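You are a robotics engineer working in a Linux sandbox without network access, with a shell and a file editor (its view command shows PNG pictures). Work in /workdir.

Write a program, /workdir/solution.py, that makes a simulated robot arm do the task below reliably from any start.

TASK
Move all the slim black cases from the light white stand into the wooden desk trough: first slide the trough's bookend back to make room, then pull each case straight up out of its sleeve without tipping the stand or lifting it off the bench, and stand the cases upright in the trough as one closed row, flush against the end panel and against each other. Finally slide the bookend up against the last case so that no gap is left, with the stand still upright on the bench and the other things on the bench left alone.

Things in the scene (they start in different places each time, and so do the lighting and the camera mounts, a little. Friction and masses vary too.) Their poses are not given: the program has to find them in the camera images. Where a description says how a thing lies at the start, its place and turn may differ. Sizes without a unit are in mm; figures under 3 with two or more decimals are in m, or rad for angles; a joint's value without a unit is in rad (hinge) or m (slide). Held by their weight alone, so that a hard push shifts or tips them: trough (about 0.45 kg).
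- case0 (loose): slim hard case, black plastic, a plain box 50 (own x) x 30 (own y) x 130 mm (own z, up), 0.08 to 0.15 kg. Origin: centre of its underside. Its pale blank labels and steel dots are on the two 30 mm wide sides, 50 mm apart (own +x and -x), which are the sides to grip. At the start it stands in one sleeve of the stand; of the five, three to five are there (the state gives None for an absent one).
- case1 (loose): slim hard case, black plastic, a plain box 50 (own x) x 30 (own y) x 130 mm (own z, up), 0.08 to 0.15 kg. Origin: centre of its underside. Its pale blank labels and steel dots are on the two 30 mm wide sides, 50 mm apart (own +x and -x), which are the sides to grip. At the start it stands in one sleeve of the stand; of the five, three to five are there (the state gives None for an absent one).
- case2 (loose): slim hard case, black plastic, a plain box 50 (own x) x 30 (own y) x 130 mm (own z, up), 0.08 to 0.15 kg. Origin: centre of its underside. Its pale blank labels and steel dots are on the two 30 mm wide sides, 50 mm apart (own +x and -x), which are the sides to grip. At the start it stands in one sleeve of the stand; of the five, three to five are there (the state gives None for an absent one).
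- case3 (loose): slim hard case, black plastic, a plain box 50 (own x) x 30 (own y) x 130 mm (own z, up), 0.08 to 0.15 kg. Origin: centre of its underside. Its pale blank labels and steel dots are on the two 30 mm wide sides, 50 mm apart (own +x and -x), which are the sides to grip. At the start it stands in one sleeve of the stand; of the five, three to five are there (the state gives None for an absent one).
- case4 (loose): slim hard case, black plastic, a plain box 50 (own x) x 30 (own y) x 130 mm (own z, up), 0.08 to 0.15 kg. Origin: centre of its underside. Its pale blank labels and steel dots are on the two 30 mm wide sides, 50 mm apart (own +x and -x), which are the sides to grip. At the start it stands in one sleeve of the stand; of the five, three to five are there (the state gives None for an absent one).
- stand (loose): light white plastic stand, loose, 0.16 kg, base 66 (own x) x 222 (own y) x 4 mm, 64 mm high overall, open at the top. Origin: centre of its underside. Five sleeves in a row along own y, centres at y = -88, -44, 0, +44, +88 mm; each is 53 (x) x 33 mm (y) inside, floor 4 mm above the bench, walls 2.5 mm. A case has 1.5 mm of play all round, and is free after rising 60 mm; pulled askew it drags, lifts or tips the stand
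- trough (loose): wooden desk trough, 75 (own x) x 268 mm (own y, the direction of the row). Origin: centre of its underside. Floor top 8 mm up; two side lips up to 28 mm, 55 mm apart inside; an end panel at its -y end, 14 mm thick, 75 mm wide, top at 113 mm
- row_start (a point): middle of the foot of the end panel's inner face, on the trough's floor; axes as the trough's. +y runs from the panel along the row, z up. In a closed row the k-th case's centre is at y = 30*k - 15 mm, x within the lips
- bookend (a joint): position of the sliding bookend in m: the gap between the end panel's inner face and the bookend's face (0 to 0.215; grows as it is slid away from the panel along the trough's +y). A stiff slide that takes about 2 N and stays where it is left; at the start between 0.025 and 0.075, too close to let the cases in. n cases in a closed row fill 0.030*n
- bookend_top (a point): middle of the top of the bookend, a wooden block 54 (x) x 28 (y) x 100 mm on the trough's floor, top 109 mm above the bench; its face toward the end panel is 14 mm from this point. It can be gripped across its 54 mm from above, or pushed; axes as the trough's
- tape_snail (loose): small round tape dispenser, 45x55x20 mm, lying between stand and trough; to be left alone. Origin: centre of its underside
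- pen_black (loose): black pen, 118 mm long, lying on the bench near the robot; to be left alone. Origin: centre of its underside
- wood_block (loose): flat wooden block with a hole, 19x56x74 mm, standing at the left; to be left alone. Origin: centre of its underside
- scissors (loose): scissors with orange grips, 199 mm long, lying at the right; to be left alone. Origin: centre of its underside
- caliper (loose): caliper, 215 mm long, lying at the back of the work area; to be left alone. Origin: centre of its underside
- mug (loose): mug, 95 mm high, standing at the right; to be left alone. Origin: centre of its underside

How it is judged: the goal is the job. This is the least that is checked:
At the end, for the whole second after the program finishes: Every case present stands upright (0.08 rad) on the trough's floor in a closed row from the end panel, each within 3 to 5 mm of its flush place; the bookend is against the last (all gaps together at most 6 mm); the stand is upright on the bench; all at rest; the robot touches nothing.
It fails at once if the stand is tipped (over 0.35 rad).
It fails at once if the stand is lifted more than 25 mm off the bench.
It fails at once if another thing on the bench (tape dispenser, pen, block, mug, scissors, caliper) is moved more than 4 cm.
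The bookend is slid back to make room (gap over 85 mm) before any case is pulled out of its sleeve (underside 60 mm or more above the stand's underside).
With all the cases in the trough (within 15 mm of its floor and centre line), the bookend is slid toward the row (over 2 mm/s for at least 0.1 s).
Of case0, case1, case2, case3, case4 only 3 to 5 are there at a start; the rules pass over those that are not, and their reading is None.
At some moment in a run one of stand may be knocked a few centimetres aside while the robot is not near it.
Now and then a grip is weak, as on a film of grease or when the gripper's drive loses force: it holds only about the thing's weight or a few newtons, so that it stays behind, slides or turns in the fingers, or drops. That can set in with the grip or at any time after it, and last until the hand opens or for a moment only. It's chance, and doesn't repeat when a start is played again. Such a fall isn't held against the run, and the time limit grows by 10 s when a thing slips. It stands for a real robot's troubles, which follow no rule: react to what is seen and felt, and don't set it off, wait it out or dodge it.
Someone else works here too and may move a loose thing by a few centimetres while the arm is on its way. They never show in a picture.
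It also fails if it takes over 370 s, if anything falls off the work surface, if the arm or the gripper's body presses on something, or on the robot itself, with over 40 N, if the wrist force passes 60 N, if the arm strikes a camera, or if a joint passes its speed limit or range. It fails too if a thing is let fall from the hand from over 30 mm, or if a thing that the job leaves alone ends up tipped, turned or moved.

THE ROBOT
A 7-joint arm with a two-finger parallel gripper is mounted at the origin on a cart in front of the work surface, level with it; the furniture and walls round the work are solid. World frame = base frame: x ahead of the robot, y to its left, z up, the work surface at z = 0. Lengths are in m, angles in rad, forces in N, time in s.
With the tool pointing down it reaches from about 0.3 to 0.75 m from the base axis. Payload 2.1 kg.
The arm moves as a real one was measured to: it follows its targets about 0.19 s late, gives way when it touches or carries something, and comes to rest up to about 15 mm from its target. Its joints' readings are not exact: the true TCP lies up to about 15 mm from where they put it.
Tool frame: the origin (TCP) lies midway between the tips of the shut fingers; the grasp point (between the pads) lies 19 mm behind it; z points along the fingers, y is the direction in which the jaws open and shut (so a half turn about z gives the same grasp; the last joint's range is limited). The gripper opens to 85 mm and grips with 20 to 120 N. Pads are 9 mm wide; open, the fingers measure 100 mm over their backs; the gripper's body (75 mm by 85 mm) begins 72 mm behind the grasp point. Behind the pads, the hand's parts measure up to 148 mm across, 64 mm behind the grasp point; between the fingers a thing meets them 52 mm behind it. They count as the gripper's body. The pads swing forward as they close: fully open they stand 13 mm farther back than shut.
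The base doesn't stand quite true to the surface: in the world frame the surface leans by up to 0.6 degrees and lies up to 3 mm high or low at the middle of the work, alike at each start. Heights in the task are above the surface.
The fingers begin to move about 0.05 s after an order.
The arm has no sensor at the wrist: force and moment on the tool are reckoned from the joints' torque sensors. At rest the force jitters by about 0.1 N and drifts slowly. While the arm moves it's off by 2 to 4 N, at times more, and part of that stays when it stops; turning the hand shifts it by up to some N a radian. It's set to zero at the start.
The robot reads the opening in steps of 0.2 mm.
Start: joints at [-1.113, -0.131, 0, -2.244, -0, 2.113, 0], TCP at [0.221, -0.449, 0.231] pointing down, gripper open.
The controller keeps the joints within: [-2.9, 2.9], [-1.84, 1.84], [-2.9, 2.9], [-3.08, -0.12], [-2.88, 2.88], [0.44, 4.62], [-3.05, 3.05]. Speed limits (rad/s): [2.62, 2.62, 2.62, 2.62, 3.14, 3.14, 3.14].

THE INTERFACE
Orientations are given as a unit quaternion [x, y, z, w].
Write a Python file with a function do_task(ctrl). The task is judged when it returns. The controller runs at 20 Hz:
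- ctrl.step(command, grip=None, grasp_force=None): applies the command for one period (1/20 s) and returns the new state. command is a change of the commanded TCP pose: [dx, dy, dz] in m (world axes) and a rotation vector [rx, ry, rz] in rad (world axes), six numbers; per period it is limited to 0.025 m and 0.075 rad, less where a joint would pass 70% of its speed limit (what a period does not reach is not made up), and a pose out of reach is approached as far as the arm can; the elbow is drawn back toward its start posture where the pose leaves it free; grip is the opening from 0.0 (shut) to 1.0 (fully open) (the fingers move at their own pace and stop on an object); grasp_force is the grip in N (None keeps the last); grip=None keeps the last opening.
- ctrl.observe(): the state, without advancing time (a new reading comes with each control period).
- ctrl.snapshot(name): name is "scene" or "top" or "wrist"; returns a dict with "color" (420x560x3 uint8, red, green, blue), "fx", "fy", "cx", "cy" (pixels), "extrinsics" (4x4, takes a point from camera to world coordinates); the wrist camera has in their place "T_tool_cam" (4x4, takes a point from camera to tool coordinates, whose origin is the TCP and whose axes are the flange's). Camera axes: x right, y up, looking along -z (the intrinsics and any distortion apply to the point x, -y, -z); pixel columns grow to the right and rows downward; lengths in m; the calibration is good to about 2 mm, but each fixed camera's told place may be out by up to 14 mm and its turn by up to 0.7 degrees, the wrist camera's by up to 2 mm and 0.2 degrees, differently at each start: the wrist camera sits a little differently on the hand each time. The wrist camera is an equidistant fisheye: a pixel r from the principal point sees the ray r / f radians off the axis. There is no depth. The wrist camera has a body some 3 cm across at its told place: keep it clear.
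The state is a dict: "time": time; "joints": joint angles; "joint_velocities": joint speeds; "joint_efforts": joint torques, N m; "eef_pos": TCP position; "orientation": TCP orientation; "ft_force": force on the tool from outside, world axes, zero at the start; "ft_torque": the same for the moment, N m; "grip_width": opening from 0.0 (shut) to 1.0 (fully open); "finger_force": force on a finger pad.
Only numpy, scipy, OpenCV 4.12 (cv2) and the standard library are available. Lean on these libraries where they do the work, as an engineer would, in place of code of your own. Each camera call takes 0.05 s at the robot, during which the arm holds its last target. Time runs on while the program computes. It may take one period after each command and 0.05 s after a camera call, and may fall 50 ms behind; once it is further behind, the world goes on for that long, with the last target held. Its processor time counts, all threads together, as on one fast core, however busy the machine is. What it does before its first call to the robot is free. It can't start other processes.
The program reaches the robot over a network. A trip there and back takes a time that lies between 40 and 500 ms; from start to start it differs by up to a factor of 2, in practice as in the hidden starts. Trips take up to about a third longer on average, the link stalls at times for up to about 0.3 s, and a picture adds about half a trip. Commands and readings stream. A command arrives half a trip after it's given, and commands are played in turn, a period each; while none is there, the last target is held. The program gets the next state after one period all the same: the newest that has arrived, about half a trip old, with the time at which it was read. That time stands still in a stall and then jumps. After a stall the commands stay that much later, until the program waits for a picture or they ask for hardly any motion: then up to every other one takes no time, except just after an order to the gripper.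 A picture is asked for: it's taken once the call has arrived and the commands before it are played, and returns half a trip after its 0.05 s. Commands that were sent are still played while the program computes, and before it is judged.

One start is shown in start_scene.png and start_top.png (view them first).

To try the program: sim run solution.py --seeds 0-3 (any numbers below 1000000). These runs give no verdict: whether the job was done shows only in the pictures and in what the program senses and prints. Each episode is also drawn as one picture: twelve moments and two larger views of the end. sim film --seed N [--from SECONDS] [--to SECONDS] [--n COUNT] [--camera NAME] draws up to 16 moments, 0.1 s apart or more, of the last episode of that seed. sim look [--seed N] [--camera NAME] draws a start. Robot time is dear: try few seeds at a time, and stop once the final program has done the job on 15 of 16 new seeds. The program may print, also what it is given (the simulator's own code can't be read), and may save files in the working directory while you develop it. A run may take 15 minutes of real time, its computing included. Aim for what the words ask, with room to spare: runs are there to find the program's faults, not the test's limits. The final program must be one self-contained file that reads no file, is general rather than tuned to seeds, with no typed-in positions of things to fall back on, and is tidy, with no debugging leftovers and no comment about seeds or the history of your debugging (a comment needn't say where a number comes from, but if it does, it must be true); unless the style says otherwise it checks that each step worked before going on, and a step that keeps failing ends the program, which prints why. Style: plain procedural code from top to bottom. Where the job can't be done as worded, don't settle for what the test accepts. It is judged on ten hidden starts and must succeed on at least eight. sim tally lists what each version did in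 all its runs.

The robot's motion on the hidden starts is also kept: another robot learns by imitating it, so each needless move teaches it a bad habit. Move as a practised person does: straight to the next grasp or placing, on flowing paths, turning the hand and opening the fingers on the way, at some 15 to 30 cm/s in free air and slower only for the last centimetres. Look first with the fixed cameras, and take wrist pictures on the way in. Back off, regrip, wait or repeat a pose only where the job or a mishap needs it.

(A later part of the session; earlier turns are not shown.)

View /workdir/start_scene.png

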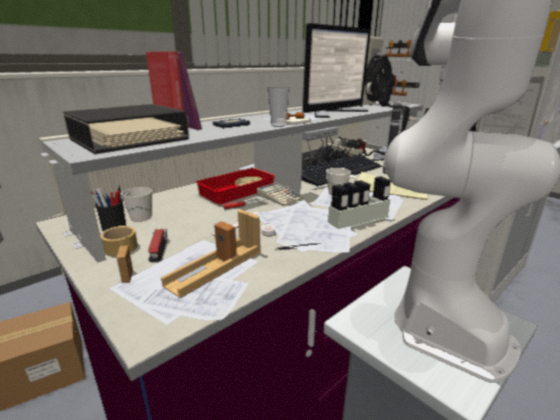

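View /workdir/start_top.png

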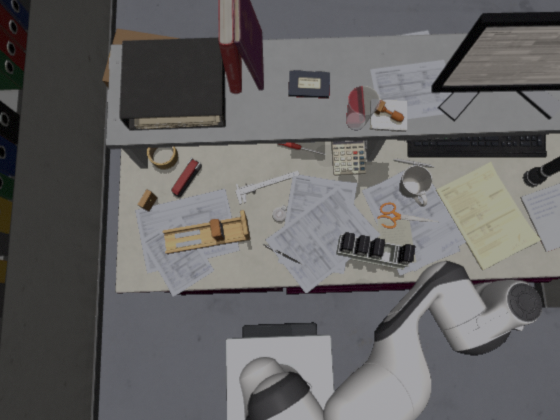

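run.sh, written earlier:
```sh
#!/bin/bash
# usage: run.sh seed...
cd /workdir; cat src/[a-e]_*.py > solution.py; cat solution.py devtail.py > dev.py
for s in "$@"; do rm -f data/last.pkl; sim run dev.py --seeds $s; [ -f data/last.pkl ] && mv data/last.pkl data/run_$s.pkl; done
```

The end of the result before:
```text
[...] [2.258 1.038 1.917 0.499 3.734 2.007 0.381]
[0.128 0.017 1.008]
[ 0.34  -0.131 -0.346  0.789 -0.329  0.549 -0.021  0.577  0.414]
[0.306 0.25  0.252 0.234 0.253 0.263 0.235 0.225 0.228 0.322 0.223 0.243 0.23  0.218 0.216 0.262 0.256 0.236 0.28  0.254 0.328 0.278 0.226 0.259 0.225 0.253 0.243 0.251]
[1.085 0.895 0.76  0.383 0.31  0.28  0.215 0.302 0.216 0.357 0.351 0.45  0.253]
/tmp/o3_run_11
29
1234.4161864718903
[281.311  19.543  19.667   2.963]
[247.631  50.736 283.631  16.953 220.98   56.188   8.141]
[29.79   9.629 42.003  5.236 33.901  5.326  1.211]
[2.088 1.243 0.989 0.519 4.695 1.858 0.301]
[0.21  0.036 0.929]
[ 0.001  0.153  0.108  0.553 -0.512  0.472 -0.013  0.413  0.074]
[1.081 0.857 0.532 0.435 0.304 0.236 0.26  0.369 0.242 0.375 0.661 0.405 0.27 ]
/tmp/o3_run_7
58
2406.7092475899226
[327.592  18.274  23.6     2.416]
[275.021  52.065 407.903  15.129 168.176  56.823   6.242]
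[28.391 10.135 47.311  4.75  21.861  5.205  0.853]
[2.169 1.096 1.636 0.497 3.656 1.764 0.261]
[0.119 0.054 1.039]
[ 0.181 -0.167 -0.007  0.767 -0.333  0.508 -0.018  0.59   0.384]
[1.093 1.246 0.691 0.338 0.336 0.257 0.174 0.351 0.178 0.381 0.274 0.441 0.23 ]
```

```bash
cd /workdir && cat src/a_head.py src/d_motion.py src/e_task.py
```

```bash
cd /workdir && cat src/b_vision.py src/c_locate.py; cat run.sh devtail.py; cat arm3.py; sim tally
```

```text
"""Move the slim cases from the stand into the desk trough and close the row."""
import itertools

import cv2
import numpy as np
from scipy.ndimage import shift
from scipy.optimize import least_squares
from scipy.spatial.transform import Rotation

cv2.setNumThreads(1)

# ---------------------------------------------------------------- the things

CASE_W, CASE_T, CASE_H, CASE_LID = 0.050, 0.030, 0.130, 0.100
SLEEVES = np.array([-0.088, -0.044, 0.0, 0.044, 0.088])
STAND_FLOOR, STAND_H = 0.004, 0.064
ROW_START, TROUGH_FLOOR, LIP_H = -0.120, 0.008, 0.028
BOOKEND_W, BOOKEND_T, BOOKEND_TOP = 0.054, 0.028, 0.109
JAW_SPAN = 0.085
WORK_CENTRE, WORK_EXTENT = (0.49, 0.0, 0.0), (0.18, 0.42)  # the bench within reach
SHELF_X = 0.675  # the shelf over the back of the bench begins here

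# How far a fit may stray from its first guess: x, y, z and the three turns.
FIRST_SIGHT = (0.005, 0.005, 0.006, 0.008, 0.008, 0.05)
SEEN_BEFORE = (0.005, 0.005, 0.002, 0.001, 0.001, 0.05)
IN_SLEEVE = (0.001, 0.001, 0.0003, 0.001, 0.001, 0.02, 0)
IN_FINGERS = (0.0015, 0.004, 0.003, 0.04, 0.003, 0.005, 0)
IN_ROW = (0.002, 0.004, 0.002, 0.01, 0.005, 0.03, 0)
FALLEN = (0.01, 0.01, 0.01, 0.15, 0.15, 0.15, 0)


def box(x, y, z, radius=0.0, shade=None, lines=(), slides=False):
    """A rounded box. Its outline shows in the picture layer `shade`; `lines` are pale lines on it."""
    span = np.array([x, y, z], float)
    return dict(mid=span.mean(1), half=np.ptp(span, axis=1) / 2, radius=radius,
                shade=shade, lines=np.reshape(lines, (-1, 2, 3)), slides=slides)


def case_box(y=0.0, z=0.0):
    seams = [[(-0.021, y + dy, z + dz), (0.021, y + dy, z + dz)]
             for dy, dz in ((0, CASE_H), (-CASE_T / 2, CASE_LID), (CASE_T / 2, CASE_LID))]
    return box((-CASE_W / 2, CASE_W / 2), (y - CASE_T / 2, y + CASE_T / 2),
               (z, z + CASE_H), 0.003, "dark", seams)


def labelled_case():
    """A case about its centre, with the pale labels on its narrow sides."""
    return [case_box(z=-CASE_H / 2)] + [box((x - 1e-4, x + 1e-4), (-0.0105, 0.0105), (0.004, 0.045), 0.0, "pale")
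                                        for x in (-CASE_W / 2, CASE_W / 2)]


def row_y(k):
    """Centre of the k-th place of the closed row (from 0), in the trough's frame."""
    return ROW_START + CASE_T * (k + 0.5)


def row_boxes(count):
    return [case_box(row_y(k), TROUGH_FLOOR) for k in range(count)]


def trough_boxes(gap):
    """Bookend, end panel, floor, two lips and the two steel strips in the floor."""
    face = ROW_START + gap
    boxes = [box((-BOOKEND_W / 2, BOOKEND_W / 2), (face, face + BOOKEND_T),
                 (0.009, BOOKEND_TOP), 0.004, "red", slides=True),
             box((-0.0375, 0.0375), (-0.134, ROW_START), (0, 0.113), 0.004, "wood"),
             box((-0.032, 0.032), (ROW_START, 0.134), (0, TROUGH_FLOOR), 0.001, "wood")]
    for side in (np.array([1, 1]), np.array([-1, -1])):
        boxes += [box(side * (0.0275, 0.0375), (ROW_START, 0.134), (0, LIP_H), 0.003, "wood"),
                  box(side * (0.008, 0.022), (0.020, 0.100), (0.0079, 0.0082), 0.0, "steel")]
    return boxes


def stand_boxes(filled):
    """The stand, then the case in each of the filled sleeves."""
    rim = [[(x, -0.106, STAND_H), (x, 0.106, STAND_H)] for x in (-0.02775, 0.02775)]
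    rim += [[(-0.025, y + dy, STAND_H), (0.025, y + dy, STAND_H)]
            for y in SLEEVES for dy in (-0.01775, 0.01775)]
    return [box((-0.029, 0.029), (-0.107, 0.107), (0, STAND_H), lines=rim)
            ] + [case_box(SLEEVES[i], STAND_FLOOR) for i in filled]


def furniture(known):
    """The trough and the stand with the cases in them, each as (pose, boxes)."""
    return [(known["trough"], trough_boxes(known["gap"]) + row_boxes(known["placed"])),
            (known["stand"], stand_boxes(known["filled"]))]


def hand_boxes(opening):
    """What the hand hides from the wrist camera, in the tool frame."""
    inner, tip = JAW_SPAN / 2 * opening - 0.002, 0.002 - 0.013 * opening ** 2
    boxes = [box((-0.006, 0.0), (-0.09, 0.09), (-0.16, -0.081))]
    for side in (np.array([1, 1]), np.array([-1, -1])):
        boxes += [box((-0.006, 0.005), side * (inner, inner + 0.022), (-0.08, tip)),
                  box((-0.006, 0.0), side * (inner - 0.010, inner + 0.05), (-0.09, tip - 0.042))]
    return boxes


# ---------------------------------------------------------------- geometry

def frame(position=(0, 0, 0), turn=(0, 0, 0)):
    """A 4x4 pose from a position and a rotation vector."""
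    pose = np.eye(4)
    pose[:3, :3] = cv2.Rodrigues(np.array(turn, float))[0]
    pose[:3, 3] = position
    return pose


def apply(pose, points):
    return np.asarray(points) @ pose[:3, :3].T + pose[:3, 3]


def heading(pose):
    return np.arctan2(pose[1, 0], pose[0, 0])


def nudged(pose, twist):
    """The pose shifted and turned about its own origin, in world axes."""
    out = frame(pose[:3, 3] + twist[:3], twist[3:])
    out[:3, :3] = out[:3, :3] @ pose[:3, :3]
    return out


def twist_between(start, end):
    turn = Rotation.from_matrix(end[:3, :3] @ start[:3, :3].T).as_rotvec()
    return np.r_[end[:3, 3] - start[:3, 3], turn]


def raised(pose, height):
    return nudged(pose, [0, 0, height, 0, 0, 0])


# ---------------------------------------------------------------- moving the arm

PERIOD = 0.05
OPEN, GRIP_FORCE = 0.85, 50.0
FAST, BRISK, SLOW = 0.30, 0.15, 0.05
# Modified Denavit-Hartenberg rows (a, d, alpha), and the TCP's distance from the last joint.
LINKS = ((0, 0.333, 0), (0, 0, -np.pi / 2), (0, 0.316, np.pi / 2), (0.0825, 0, np.pi / 2),
         (-0.0825, 0.384, -np.pi / 2), (0, 0, np.pi / 2), (0.088, 0, np.pi / 2))
TOOL_LENGTH = 0.29843
JOINT_RANGE = np.array([(-2.9, 2.9), (-1.84, 1.84), (-2.9, 2.9), (-3.08, -0.12),
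                        (-2.88, 2.88), (0.44, 4.62), (-3.05, 3.05)])
# What each joint's reading falls short by, calibrated with the wrist camera.
JOINT_OFFSET = np.array([0, 0.0074, 0.0056, 0, 0.0085, -0.0128, 0.0205])
# The arm as masses on springs and dampers, at the joints and at the tool, with dry friction
# in the joints. Springs, dampers, friction and bias follow a fit to its recorded motion.
JOINT_SPRING = np.array([360, 76, 360, 26, 240, 68, 3])
TOOL_SPRING = np.repeat([310, 4.4], 3)
JOINT_DAMPER = np.array([38, 14.6, 41, 7.7, 38, 6.8, 0.35])
TOOL_DAMPER = np.repeat([17, 0.57], 3)
FRICTION = np.array([2.4, 1.3, 1.3, 0.85, 4.4, 1.85, 0.1])
BIAS = np.array([1.0, 0.7, -0.5, 0.15, -0.3, 0.4, 0])
MASSES = {3: 5.0, 4: 2.8, 6: 2.4, 7: 0.5}  # kg at the origin of a joint (from 0); 7 is the TCP
ELBOW_RETURN = 0.035  # the controller's pull on the elbow, per period


def kinematics(joints, offset=JOINT_OFFSET):
    """The tool's pose, its Jacobian and the arm's mass matrix for these joint readings."""
    pose, axes, origins = np.eye(4), [], []
    for (a, d, alpha), angle in zip(LINKS, joints + offset):
        pose = pose @ frame((a, 0, 0), (alpha, 0, 0)) @ frame((0, 0, d), (0, 0, angle))
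        axes.append(pose[:3, 2])
        origins.append(pose[:3, 3])
    pose = pose @ frame((0, 0, TOOL_LENGTH))
    points, inertia = np.array(origins + [pose[:3, 3]]), np.zeros((7, 7))
    for at, mass in MASSES.items():
        levers = np.cross(axes[:at], points[at] - points[:at])
        inertia[:at, :at] += mass * levers @ levers.T
    return pose, np.hstack([np.cross(axes, points[7] - points[:7]), axes]).T, inertia


def tool_pose(arm):
    return kinematics(np.array(arm["state"]["joints"]))[0]


def jaw_gap(arm):
    return arm["state"]["grip_width"] * JAW_SPAN


def start_arm(ctrl):
    state = ctrl.observe()
    joints = np.array(state["joints"])
    pose = kinematics(joints)[0]
    return dict(ctrl=ctrl, state=state, goal=pose, sent=kinematics(joints, 0)[0], joints=joints,
                speed=np.zeros(7), sliding=np.zeros(7), trim=np.zeros(6), lag=7, trips=[],
                recent=[(pose, np.zeros(6))] * 30, grip=OPEN, push=np.zeros(3))


def learn_trim(arm):
    """Compare the tool's pose with the goal it had one lag ago, and trim away what is left."""
    weight, limit = np.repeat([1, 0.15], 3), np.repeat([0.005, 0.02], 3)
    early, (then, trim), late = (arm["recent"][k - arm["lag"]] for k in (-2, 0, 2))
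    error, travel = twist_between(tool_pose(arm), then), twist_between(early[0], late[0])
    if np.linalg.norm(travel * weight) < 0.025:
        # The lag is not exact, so being a little ahead or behind on the path is no error.
        ahead = -np.sum(error * travel * weight ** 2) / (np.sum((travel * weight) ** 2) + 1e-12)
        error += np.clip(ahead, -1, 1) * travel
        arm["trim"] = np.clip(arm["trim"] + 0.1 * (error + trim - arm["trim"]), -limit, limit)


def step(arm, goal, trim=True):
    """Send one period's command: the goal, led by what the arm needs to keep up with it."""
    if trim:
        learn_trim(arm)
    pose, jacobian, inertia = kinematics(arm["joints"])
    inverse = np.linalg.pinv(jacobian)
    elbow = -(np.eye(7) - inverse @ jacobian)[2] * ELBOW_RETURN * arm["joints"][2]
    speed = (inverse @ twist_between(pose, nudged(goal, arm["trim"])) + elbow) / PERIOD
    arm["sliding"] = np.clip(arm["sliding"] + speed * PERIOD / 0.0015, -1, 1)
    spring = np.diag(JOINT_SPRING) + jacobian.T * TOOL_SPRING @ jacobian
    damper = np.diag(JOINT_DAMPER) + jacobian.T * TOOL_DAMPER @ jacobian
    torque = (inertia @ (speed - arm["speed"]) / PERIOD + damper @ (speed + arm["speed"]) / 2
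              + FRICTION * arm["sliding"] - BIAS + arm["push"] @ jacobian[:3])
    target = nudged(kinematics(arm["joints"], 0)[0], jacobian @ np.linalg.solve(spring, torque))
    # Stay within the controller's limits, so that `sent` remains the pose it holds.
    command = twist_between(arm["sent"], target)
    command /= max(1, np.linalg.norm(command[:3]) / 0.024, np.linalg.norm(command[3:]) / 0.073,
                   np.abs(inverse @ command + elbow).max() / 0.085)
    arm["state"] = arm["ctrl"].step(command, grip=arm["grip"], grasp_force=GRIP_FORCE)
    arm.update(sent=nudged(arm["sent"], command), goal=goal, speed=speed,
               joints=arm["joints"] + speed * PERIOD, recent=arm["recent"][1:] + [(goal, arm["trim"])])


def hold(arm, periods):
    for _ in range(periods):
        step(arm, arm["goal"], trim=False)


def eased(t, ramp):
    """The distance covered by time t when smoothly speeding up to unit speed over `ramp`."""
    u = np.clip(t / ramp, 0, 1)
    return ramp * (u ** 3 - u ** 4 / 2) + max(t - ramp, 0)


def move(arm, *legs, stop=None, trim=True):
    """Flow through legs of (pose, top speed, overlap); a leg starts `overlap` s before the last ends.

    Returns False if `stop()` ended the move early.
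    """
    start, last, end, plan = arm["goal"], arm["goal"], 0.0, []
    for pose, speed, overlap in legs:
        twist = twist_between(last, pose)
        swing = np.arctan2(pose[1, 3], pose[0, 3]) - np.arctan2(last[1, 3], last[0, 3])
        distance, turn = np.linalg.norm(twist[:3]), np.linalg.norm(twist[3:])
        ramp = np.clip(max(np.sqrt(distance / 0.6), np.sqrt(turn / 3)), 0.2, 0.65)
        cruise = max(ramp, distance / speed, turn / 1.25, abs(swing - twist[5]) / 1.5,
                     np.linalg.norm(twist[3:5]) / 0.7)
        begin = max(end - overlap, 0.0)
        plan.append((twist, begin, cruise, ramp))
        last, end = pose, max(end, begin + cruise + ramp)
    for t in np.arange(PERIOD, end + PERIOD, PERIOD):
        goal = start
        for twist, begin, cruise, ramp in plan:
            goal = nudged(goal, twist * (eased(t - begin, ramp) - eased(t - begin - cruise, ramp)) / cruise)
        step(arm, goal, trim)
        if stop and stop():
            return False
    return True


def brake(arm):
    """Come smoothly to rest after a move was cut short."""
    pace = twist_between(arm["recent"][-2][0], arm["goal"])
    for part in (0.8, 0.6, 0.4, 0.2):
        step(arm, nudged(arm["goal"], pace * part), trim=False)


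def travel(arm, pose):
    """Rise clear of everything on the bench, cross over and arrive at a pose, in one flowing move."""
    here, height = arm["goal"], max(pose[2, 3], 0.18)
    legs = [(here @ frame((0, 0, here[2, 3] - height)), FAST, 0)] if here[2, 3] < 0.17 else []
    move(arm, *legs, *swivel(legs[0][0] if legs else here, pose, 0.4))


def swivel(start, end, overlap):
    """Legs to a pose, by way of a middle pose if the short way round would wind up the wrist."""
    wrist = [np.angle(np.exp(1j * (heading(p) - np.arctan2(p[1, 3], p[0, 3])))) for p in (start, end)]
    turn = twist_between(start, end)
    swing = np.arctan2(end[1, 3], end[0, 3]) - np.arctan2(start[1, 3], start[0, 3])
    wanted = wrist[1] - wrist[0] + swing
    if abs(wanted - turn[5]) < np.pi:
        return [(end, FAST, overlap)]
    return [(nudged(start, [*turn[:3] / 2, 0, 0, wanted / 2]), FAST, overlap), (end, FAST, 0.65)]


def lower(arm, *legs):
    """Go down through legs, feeling for obstacles. On meeting one, back off and return False."""
    rest = arm["state"]["ft_force"][2]
    if move(arm, *legs, stop=lambda: arm["state"]["ft_force"][2] - rest > 14):
        return True
    step(arm, tool_pose(arm), trim=False)
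    arm["trim"] = np.zeros(6)
    move(arm, (raised(arm["goal"], 0.015), BRISK, 0), trim=False)
    return False


def reach_down(arm, pose, speed):
    """Line up over a pose and go straight down to it."""
    above = pose @ frame((0, 0, min(pose[2, 3] - arm["goal"][2, 3], 0)))
    return lower(arm, (above, BRISK, 0), (pose, speed, 0.4))


def look(arm, camera="wrist"):
    """Take a picture; for the wrist camera, one with the arm all but at rest."""
    if camera == "wrist":
        hold(arm, 3)
    before = arm["state"]["time"]
    shot = arm["ctrl"].snapshot(camera)
    state = arm["state"] = arm["ctrl"].observe()
    took = state["time"] - before
    if camera == "wrist":
        # A picture takes one and a half trips over the network, which tells the arm's lag.
        arm["trips"].append((took - PERIOD) / 1.5)
        arm["lag"] = int(np.clip(round((np.median(arm["trips"]) + 0.13) / PERIOD), 4, 18))
    arm["recent"] = arm["recent"][arm["lag"]:] + arm["recent"][-1:] * arm["lag"]
    joints = state["joints"] - min(took / 3, 0.15) * np.array(state["joint_velocities"])
    return make_view(shot, kinematics(joints)[0], state["grip_width"])


def close_on(arm, width):
    """Shut the fingers and tell whether they grip something of this width firmly."""
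    arm["grip"], opening, stopped = 0.0, jaw_gap(arm), 0
    for _ in range(40):
        gap = jaw_gap(arm)
        hold(arm, 1)
        stopped += jaw_gap(arm) < opening - 0.003 and abs(jaw_gap(arm) - gap) < 0.0005
        if stopped > 8 or (arm["state"]["finger_force"] > GRIP_FORCE / 2 and jaw_gap(arm) < width + 0.002):
            break
    return abs(jaw_gap(arm) - width) < 0.005 and arm["state"]["finger_force"] > GRIP_FORCE / 2


def let_go(arm):
    arm["grip"], arm["push"] = OPEN, np.zeros(3)
    hold(arm, 3 + int(10 * max(0.55 - arm["state"]["grip_width"], 0)))
< truncated lines 336-407 >
...turns its pose in the tool frame, or None."""
    if reach_down(arm, hand_at(known, case, 0, CASE_GRIP), BRISK) and close_on(arm, CASE_W):
        arm["push"] = np.array([0, 0, CASE_WEIGHT])
        return np.linalg.inv(tool_pose(arm)) @ case
    print("No firm grip on the case.")
    let_go(arm)
    return None


def take_from_stand(arm, known):
    """Grip the next case in the stand. Returns its pose in the tool frame, or None."""
    # The outer cases go first, so that the light stand stays balanced.
    sleeve = max(known["filled"], key=lambda i: abs(SLEEVES[i]))
    for attempt in range(TRIES):
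        travel(arm, hand_at(known, known["stand"], SLEEVES[sleeve], HOVER + 0.03 * attempt))
        before, view = known["stand"] @ frame((0, SLEEVES[sleeve], 0)), look(arm)
        first_sight, count = not known["stand_seen"], len(known["filled"])
        if find_stand(view, known):
            break
        print("The stand is not seen; looking from higher up.")
    else:
        raise JobFailed("the stand and its cases cannot be found")
    if first_sight and known["filled"]:
        along = apply(np.linalg.inv(known["stand"]), before[:3, 3])[1]
        sleeve = min(known["filled"], key=lambda i: abs(SLEEVES[i] - along) - 0.7 * abs(SLEEVES[i]))
    if len(known["filled"]) < count and not first_sight:
        print("A case is missing from its sleeve.")
        known["dropped"] = before[:3, 3]
        return None
    if sleeve not in known["filled"] or not room_for_next(known):
        return None
    in_hand = grip_case(arm, known, find_case(view, known, sleeve)[0])
    if in_hand is not None:
        known["filled"].remove(sleeve)
        known["emptied"] = sleeve
    return in_hand


def room_for_next(known):
    return known["gap"] > CASE_T * (known["placed"] + 1) + 0.014


def lose_case(arm, known):
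    print("The case has slipped out of the fingers.")
    known["dropped"] = tool_pose(arm)[:3, 3]
    brake(arm)
    let_go(arm)
    return False


def put_in_row(arm, known, in_hand):
    """Pull the gripped case straight up, carry it over and stand it against the row."""
    place = row_y(known["placed"])

    def hand_for(clearance, z):
        return known["trough"] @ frame((0, place + clearance, z)) @ np.linalg.inv(in_hand)

    def empty():
        return jaw_gap(arm) < CASE_W - 0.006

    # Over the first places the hand waits a little farther along, where it sees the trough's end.
    here = arm["goal"]
    out, up = here @ frame((0, 0, -0.07)), here @ frame((0, 0, STAND_FLOOR - CARRY))
    over = hand_for(max(0.015, -0.07 - place), CARRY)
    if not move(arm, (out, 0.1, 0), (up, FAST, 0.45), *swivel(up, over, 0.35), stop=empty):
        return lose_case(arm, known)
    for _ in range(TRIES):
        view = look(arm)
        if empty():
            return lose_case(arm, known)
        seen = find_held(view, known, in_hand)
        if seen is None or not find_trough(view, known, [(view["tool"] @ seen, [case_box()])]):
            print("The trough or the held case is not seen; looking again.")
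            move(arm, (raised(arm["goal"], 0.02), BRISK, 0))
            continue
        in_hand = seen
        # Down beside the row, slowly between the lips, up to the row just above the floor, and down.
        height = apply(np.linalg.inv(known["trough"]) @ arm["goal"] @ in_hand, (0, 0, 0))[2]
        if lower(arm, (hand_for(0.009, height), BRISK, 0), (hand_for(0.006, LIP_H + 0.012), 0.2, 0.4),
                 (hand_for(0.004, TROUGH_FLOOR + 0.003), SLOW, 0.35),
                 (hand_for(-0.001, TROUGH_FLOOR + 0.003), SLOW, 0.25),
                 (hand_for(-0.001, TROUGH_FLOOR - 0.003), SLOW, 0.25)):
            break
        print("The case met something on its way down.")
        move(arm, (raised(arm["goal"], over[2, 3] - arm["goal"][2, 3]), BRISK, 0))
    else:
        raise JobFailed("the case cannot be brought down into the trough")
    if empty():
        return lose_case(arm, known)
    let_go(arm)

    view = look(arm)
    find_trough(view, known, [(view["tool"] @ in_hand, [case_box()])], 0.012)
    spot = known["trough"] @ frame((0, place, TROUGH_FLOOR))
    case, _, support = fit(view, spot, [case_box()], IN_ROW, furniture(known), (10, 5, 2))
    off = twist_between(np.eye(4), np.linalg.inv(spot) @ case)
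    if share(support) < 0.5 or np.abs(off[:3]).max() > 0.004 or np.abs(off[3:5]).max() > 0.05:
        print("The case does not stand flush in the row.")
        known["dropped"] = spot[:3, 3]
        return False
    known["placed"] += 1
    return True


# ---------------------------------------------------------------- after a case was dropped

# Balls (x, y, z, radius) round the hand and the wrist, in the tool frame.
HAND_BALLS = np.array([(0, y, z, r) for side in (-1, 1) for y, z, r in
                       ((0.046 * side, -0.01, 0.006), (0.046 * side, -0.04, 0.012), (0.056 * side, -0.08, 0.022))]
                      + [(0, 0, -0.125, 0.045), (0, 0, -0.19, 0.05), (0, 0, -0.29, 0.055), (-0.077, 0.018, -0.171, 0.025)])


def clearance(known, points):
    """Each point's distance from the trough, the stand and the cases in them."""
    return np.min([np.linalg.norm(np.maximum(np.abs(apply(np.linalg.inv(pose), points) - b["mid"]) - b["half"], 0), axis=-1)
                   for pose, boxes in furniture(known) for b in boxes], axis=0)


def clutter(top, points):
    """How uneven the bench looked within about 25 mm of each point; a plain bench gives 0."""
    if "clutter" not in top:
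        disc = cv2.getStructuringElement(cv2.MORPH_ELLIPSE, (17, 17))
        top["clutter"] = cv2.morphologyEx(top["color"], cv2.MORPH_GRADIENT, disc).max(2) / np.median(top["color"])
    return sample(top["clutter"], project(top, points * [1, 1, 0]))


def free_spot(top, known, near, radius):
    """A plain patch of bench, close to a point and well away from the trough and the stand."""
    x, y = np.meshgrid(np.arange(0.39, 0.56, 0.01), np.arange(-0.34, 0.35, 0.01))
    spots = np.c_[x.ravel(), y.ravel(), np.zeros(x.size)]
    ring = np.array([(r * np.cos(a), r * np.sin(a), 0) for r in (radius / 3, radius) for a in np.arange(10) * np.pi / 5])
    cost = (2 * clutter(top, spots[:, None] + ring).max(1) + 0.5 * np.linalg.norm(spots[:, :2] - near[:2], axis=1)
            + 10 * np.clip(0.12 - clearance(known, spots), 0, None))
    return spots[cost.argmin()]


def effort(known, top, joints, poses):
    """The cost of taking the hand through poses (joint travel, limits, crowding), and the last joints."""
    cost = 0.0
    for pose in poses:
        start = kinematics(joints)[0]
        for end, _, _ in swivel(start, pose, 0):
            twist = twist_between(start, end)
            for part in np.arange(1, 7) / 6:
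                now, jacobian, _ = kinematics(joints)
                change = np.linalg.pinv(jacobian) @ twist_between(now, nudged(start, twist * part))
                joints, cost = joints + change, cost + np.linalg.norm(change)
                margin = np.minimum(joints - JOINT_RANGE[:, 0], JOINT_RANGE[:, 1] - joints).min()
                if margin < 0.15 or joints[3] > -0.8:
                    return np.inf, joints
            start = end
        balls, radii = apply(pose, HAND_BALLS[:, :3]), HAND_BALLS[:, 3]
        room = np.minimum.reduce([clearance(known, balls), balls[:, 2] + 0.008, SHELF_X + 0.008 - balls[:, 0]]) - radii
        low = (balls[:, 2] - radii < 0.1) & (radii > 0.02)
        cost += 1000 * np.clip(0.008 - room, 0, None).sum()
        cost += 10 * np.clip(clutter(top, balls[None])[0] - 0.3, 0, 0.5)[low].sum()
    return cost, joints


def back(pose, distance):
    return pose @ frame((0, 0, -distance))


def plan_turn(known, top, joints, case, hands, ends):
    """The cheapest way to bring a case to one of `ends` with one of `hands`, given as (penalty, pose)."""
    best = (np.inf, None, None)
    for penalty, hand in hands:
        reach, gripping = effort(known, top, joints, [back(case @ hand, 0.11), case @ hand, raised(case @ hand, 0.17)])
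        for extra, end in ends:
            if reach + penalty + extra < best[0]:
                cost = reach + penalty + extra + effort(known, top, gripping, [raised(end @ hand, 0.15), end @ hand])[0]
                best = min(best, (cost, case @ hand, end @ hand), key=lambda plan: plan[0])
    return best


def stand_up(arm, known, top, fallen):
    """Take a fallen case with a slanted hand and stand it on the bench.

    If it lies where a slanted hand does not fit, it is laid down in a better place instead.
    Returns the pose it was left in, or None after a mishap.
    """
    # Give the case axes with x level, to grip across, and y upward.
    case, width, depth = fallen, CASE_W, CASE_T
    if abs(case[2, 0]) > abs(case[2, 1]):
        case, width, depth = case @ frame(turn=(0, 0, np.pi / 2)), CASE_T, CASE_W
    if case[2, 1] < 0:
        case = case @ HALF_TURN
    lean, turns = np.arccos(case[2, 2]), np.arange(8) * np.pi / 4

    def hands(lean, slants, along):
        return [(3 * (0.8 - slant) + 200 * (0.021 - inset),
                 frame((0, depth / 2 - inset, along), (-max(lean - slant, 0), 0, 0)) @ HAND @ side)
                for slant in slants for inset in (0.021, 0.009) for side in (np.eye(4), HALF_TURN)]

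    spot = free_spot(top, known, case[:3, 3], 0.02)
    ends = [(0, frame(spot, (0, 0, turn))) for turn in turns]
    plan = plan_turn(known, top, arm["joints"], case, hands(lean, (0.8, 0.5), CASE_H - 0.035), ends)
    if plan[0] > 14:
        bed, ends = free_spot(top, known, case[:3, 3], 0.055), []
        for turn in turns:
            flat = frame(bed + [0, 0, depth / 2], (0, 0, turn)) @ frame((0, CASE_H / 2, 0), (np.pi / 2, 0, 0))
            slanted = flat @ hands(np.pi / 2, (0.8,), CASE_H - 0.035)[0][1]
            ends.append((effort(known, top, arm["joints"], [slanted])[0], flat))
        laying = plan_turn(known, top, arm["joints"], case, hands(lean, (0.0,), CASE_H / 2), ends)
        plan = min(plan, laying, key=lambda option: option[0])
    cost, grasp, end = plan
    if cost > 45:
        raise JobFailed("a fallen case lies where the hand cannot take it")

    arm["grip"] = (width + 0.02) / JAW_SPAN
    ready = back(grasp, 0.11)
    move(arm, *swivel(arm["goal"], raised(ready, max(0.17 - ready[2, 3], 0)), 0), (ready, BRISK, 0.3))
    if not (lower(arm, (back(grasp, 0.03), BRISK, 0), (grasp, SLOW, 0.3)) and close_on(arm, width)):
        let_go(arm)
        move(arm, (ready, BRISK, 0), (raised(ready, 0.1), BRISK, 0.3))
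        return None
    arm["push"], up = np.array([0, 0, CASE_WEIGHT]), raised(grasp, 0.17)
    if not move(arm, (up, 0.2, 0), *swivel(up, raised(end, 0.15), 0.4), stop=lambda: jaw_gap(arm) < width - 0.006):
        lose_case(arm, known)
        return None
    lower(arm, (raised(end, 0.02), BRISK, 0), (raised(end, -0.005), 0.03, 0.3))
    let_go(arm)
    clear = back(end, 0.07)
    move(arm, (clear, BRISK, 0), (raised(clear, HOVER + 0.02 - clear[2, 3]), BRISK, 0.3))
    return end @ np.linalg.inv(grasp) @ fallen


def look_down(arm, known, point, height):
    """A wrist picture from straight above a point, with the hand headed as at the trough."""
    spot = frame((min(point[0], 0.58), point[1], 0), (0, 0, heading(known["trough"])))
    travel(arm, hand_at(known, spot, -0.04, height))
    return look(arm)


def hunt(arm, known):
    """Look for the dropped case where it was lost, then round the trough and the stand."""
    if known["emptied"] is not None:
        sleeve = known["stand"] @ frame((0, SLEEVES[known["emptied"]], 0))
        if np.linalg.norm(known["dropped"][:2] - sleeve[:2, 3]) < 0.04:
            travel(arm, hand_at(known, sleeve, 0, max(HOVER, arm["goal"][2, 3])))
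            case, quality = find_case(look(arm), known, known["emptied"])
            if quality > 0.75:
                return case, True
    for around in (known["dropped"], known["trough"][:3, 3], known["stand"][:3, 3]):
        view = look_down(arm, known, around, 0.27)
        find_trough(view, known, place_doubt=0.04)
        case = find_loose(view, known, around, 0.22)
        if case is not None:
            return case, False
    raise JobFailed("the dropped case cannot be found")


def take_dropped(arm, known, top):
    """Find the dropped case, stand it up if need be and grip it. Returns its pose in the tool frame, or None."""
    case = None
    for _ in range(2 * TRIES):
        in_sleeve = False
        if case is None:
            case, in_sleeve = hunt(arm, known)
        known["dropped"] = apply(case, (0, 0, CASE_H / 2))
        if not in_sleeve:
            if case[2, 2] > 0.9:
                case = min(case, case @ HALF_TURN, key=lambda pose: awkwardness(known, pose))
                travel(arm, hand_at(known, case, 0, HOVER))
                view = look(arm)
            else:
                view = look_down(arm, known, known["dropped"], HOVER)
            quality, case = fit_loose(view, known, case)
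            if quality < 0.6:
                case = None
                continue
        if case[2, 2] < -0.5:
            raise JobFailed("a case stands on its head")
        if case[2, 2] > 0.9:
            in_hand = grip_case(arm, known, case)
            if in_hand is not None:
                known["dropped"] = None
            return in_hand
        case = stand_up(arm, known, top, case)
    raise JobFailed("the dropped case could not be stood up")


# ---------------------------------------------------------------- the job

def fill_trough(arm):
    top = look(arm, "top")
    known = dict(trough=survey_trough(top), gap=0.05, placed=0, jaw_centre=0.0,
                 stand_seen=False, emptied=None, dropped=None)
    known["stand"], known["filled"] = survey_stand(top)
    if known["trough"] is None or not known["filled"]:
        raise JobFailed("the top camera does not show the trough and the cases")
    face_stand(known)

    setbacks = 0
    while known["filled"] or known["dropped"] is not None:
        if not known["stand_seen"] or not room_for_next(known):
            cases = known["placed"] + len(known["filled"]) + (known["dropped"] is not None)
            slide_bookend(arm, known, CASE_T * max(cases, 3) + 0.045, 0.015)
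        if known["dropped"] is None:
            in_hand = take_from_stand(arm, known)
        else:
            in_hand = take_dropped(arm, known, top)
        setbacks = 0 if in_hand is not None and put_in_row(arm, known, in_hand) else setbacks + 1
        if setbacks > TRIES:
            raise JobFailed("case %d could not be brought into the row" % (known["placed"] + 1))

    slide_bookend(arm, known, CASE_T * known["placed"], 0.002)
    move(arm, (arm["goal"] @ frame((0, 0, -0.1)), FAST, 0))
    hold(arm, 3)
    print("%d cases stand in a closed row; the bookend is at %.1f mm." % (known["placed"], 1000 * known["gap"]))


def do_task(ctrl):
    try:
        fill_trough(start_arm(ctrl))
    except JobFailed as reason:
        print("Stopped:", reason)
```

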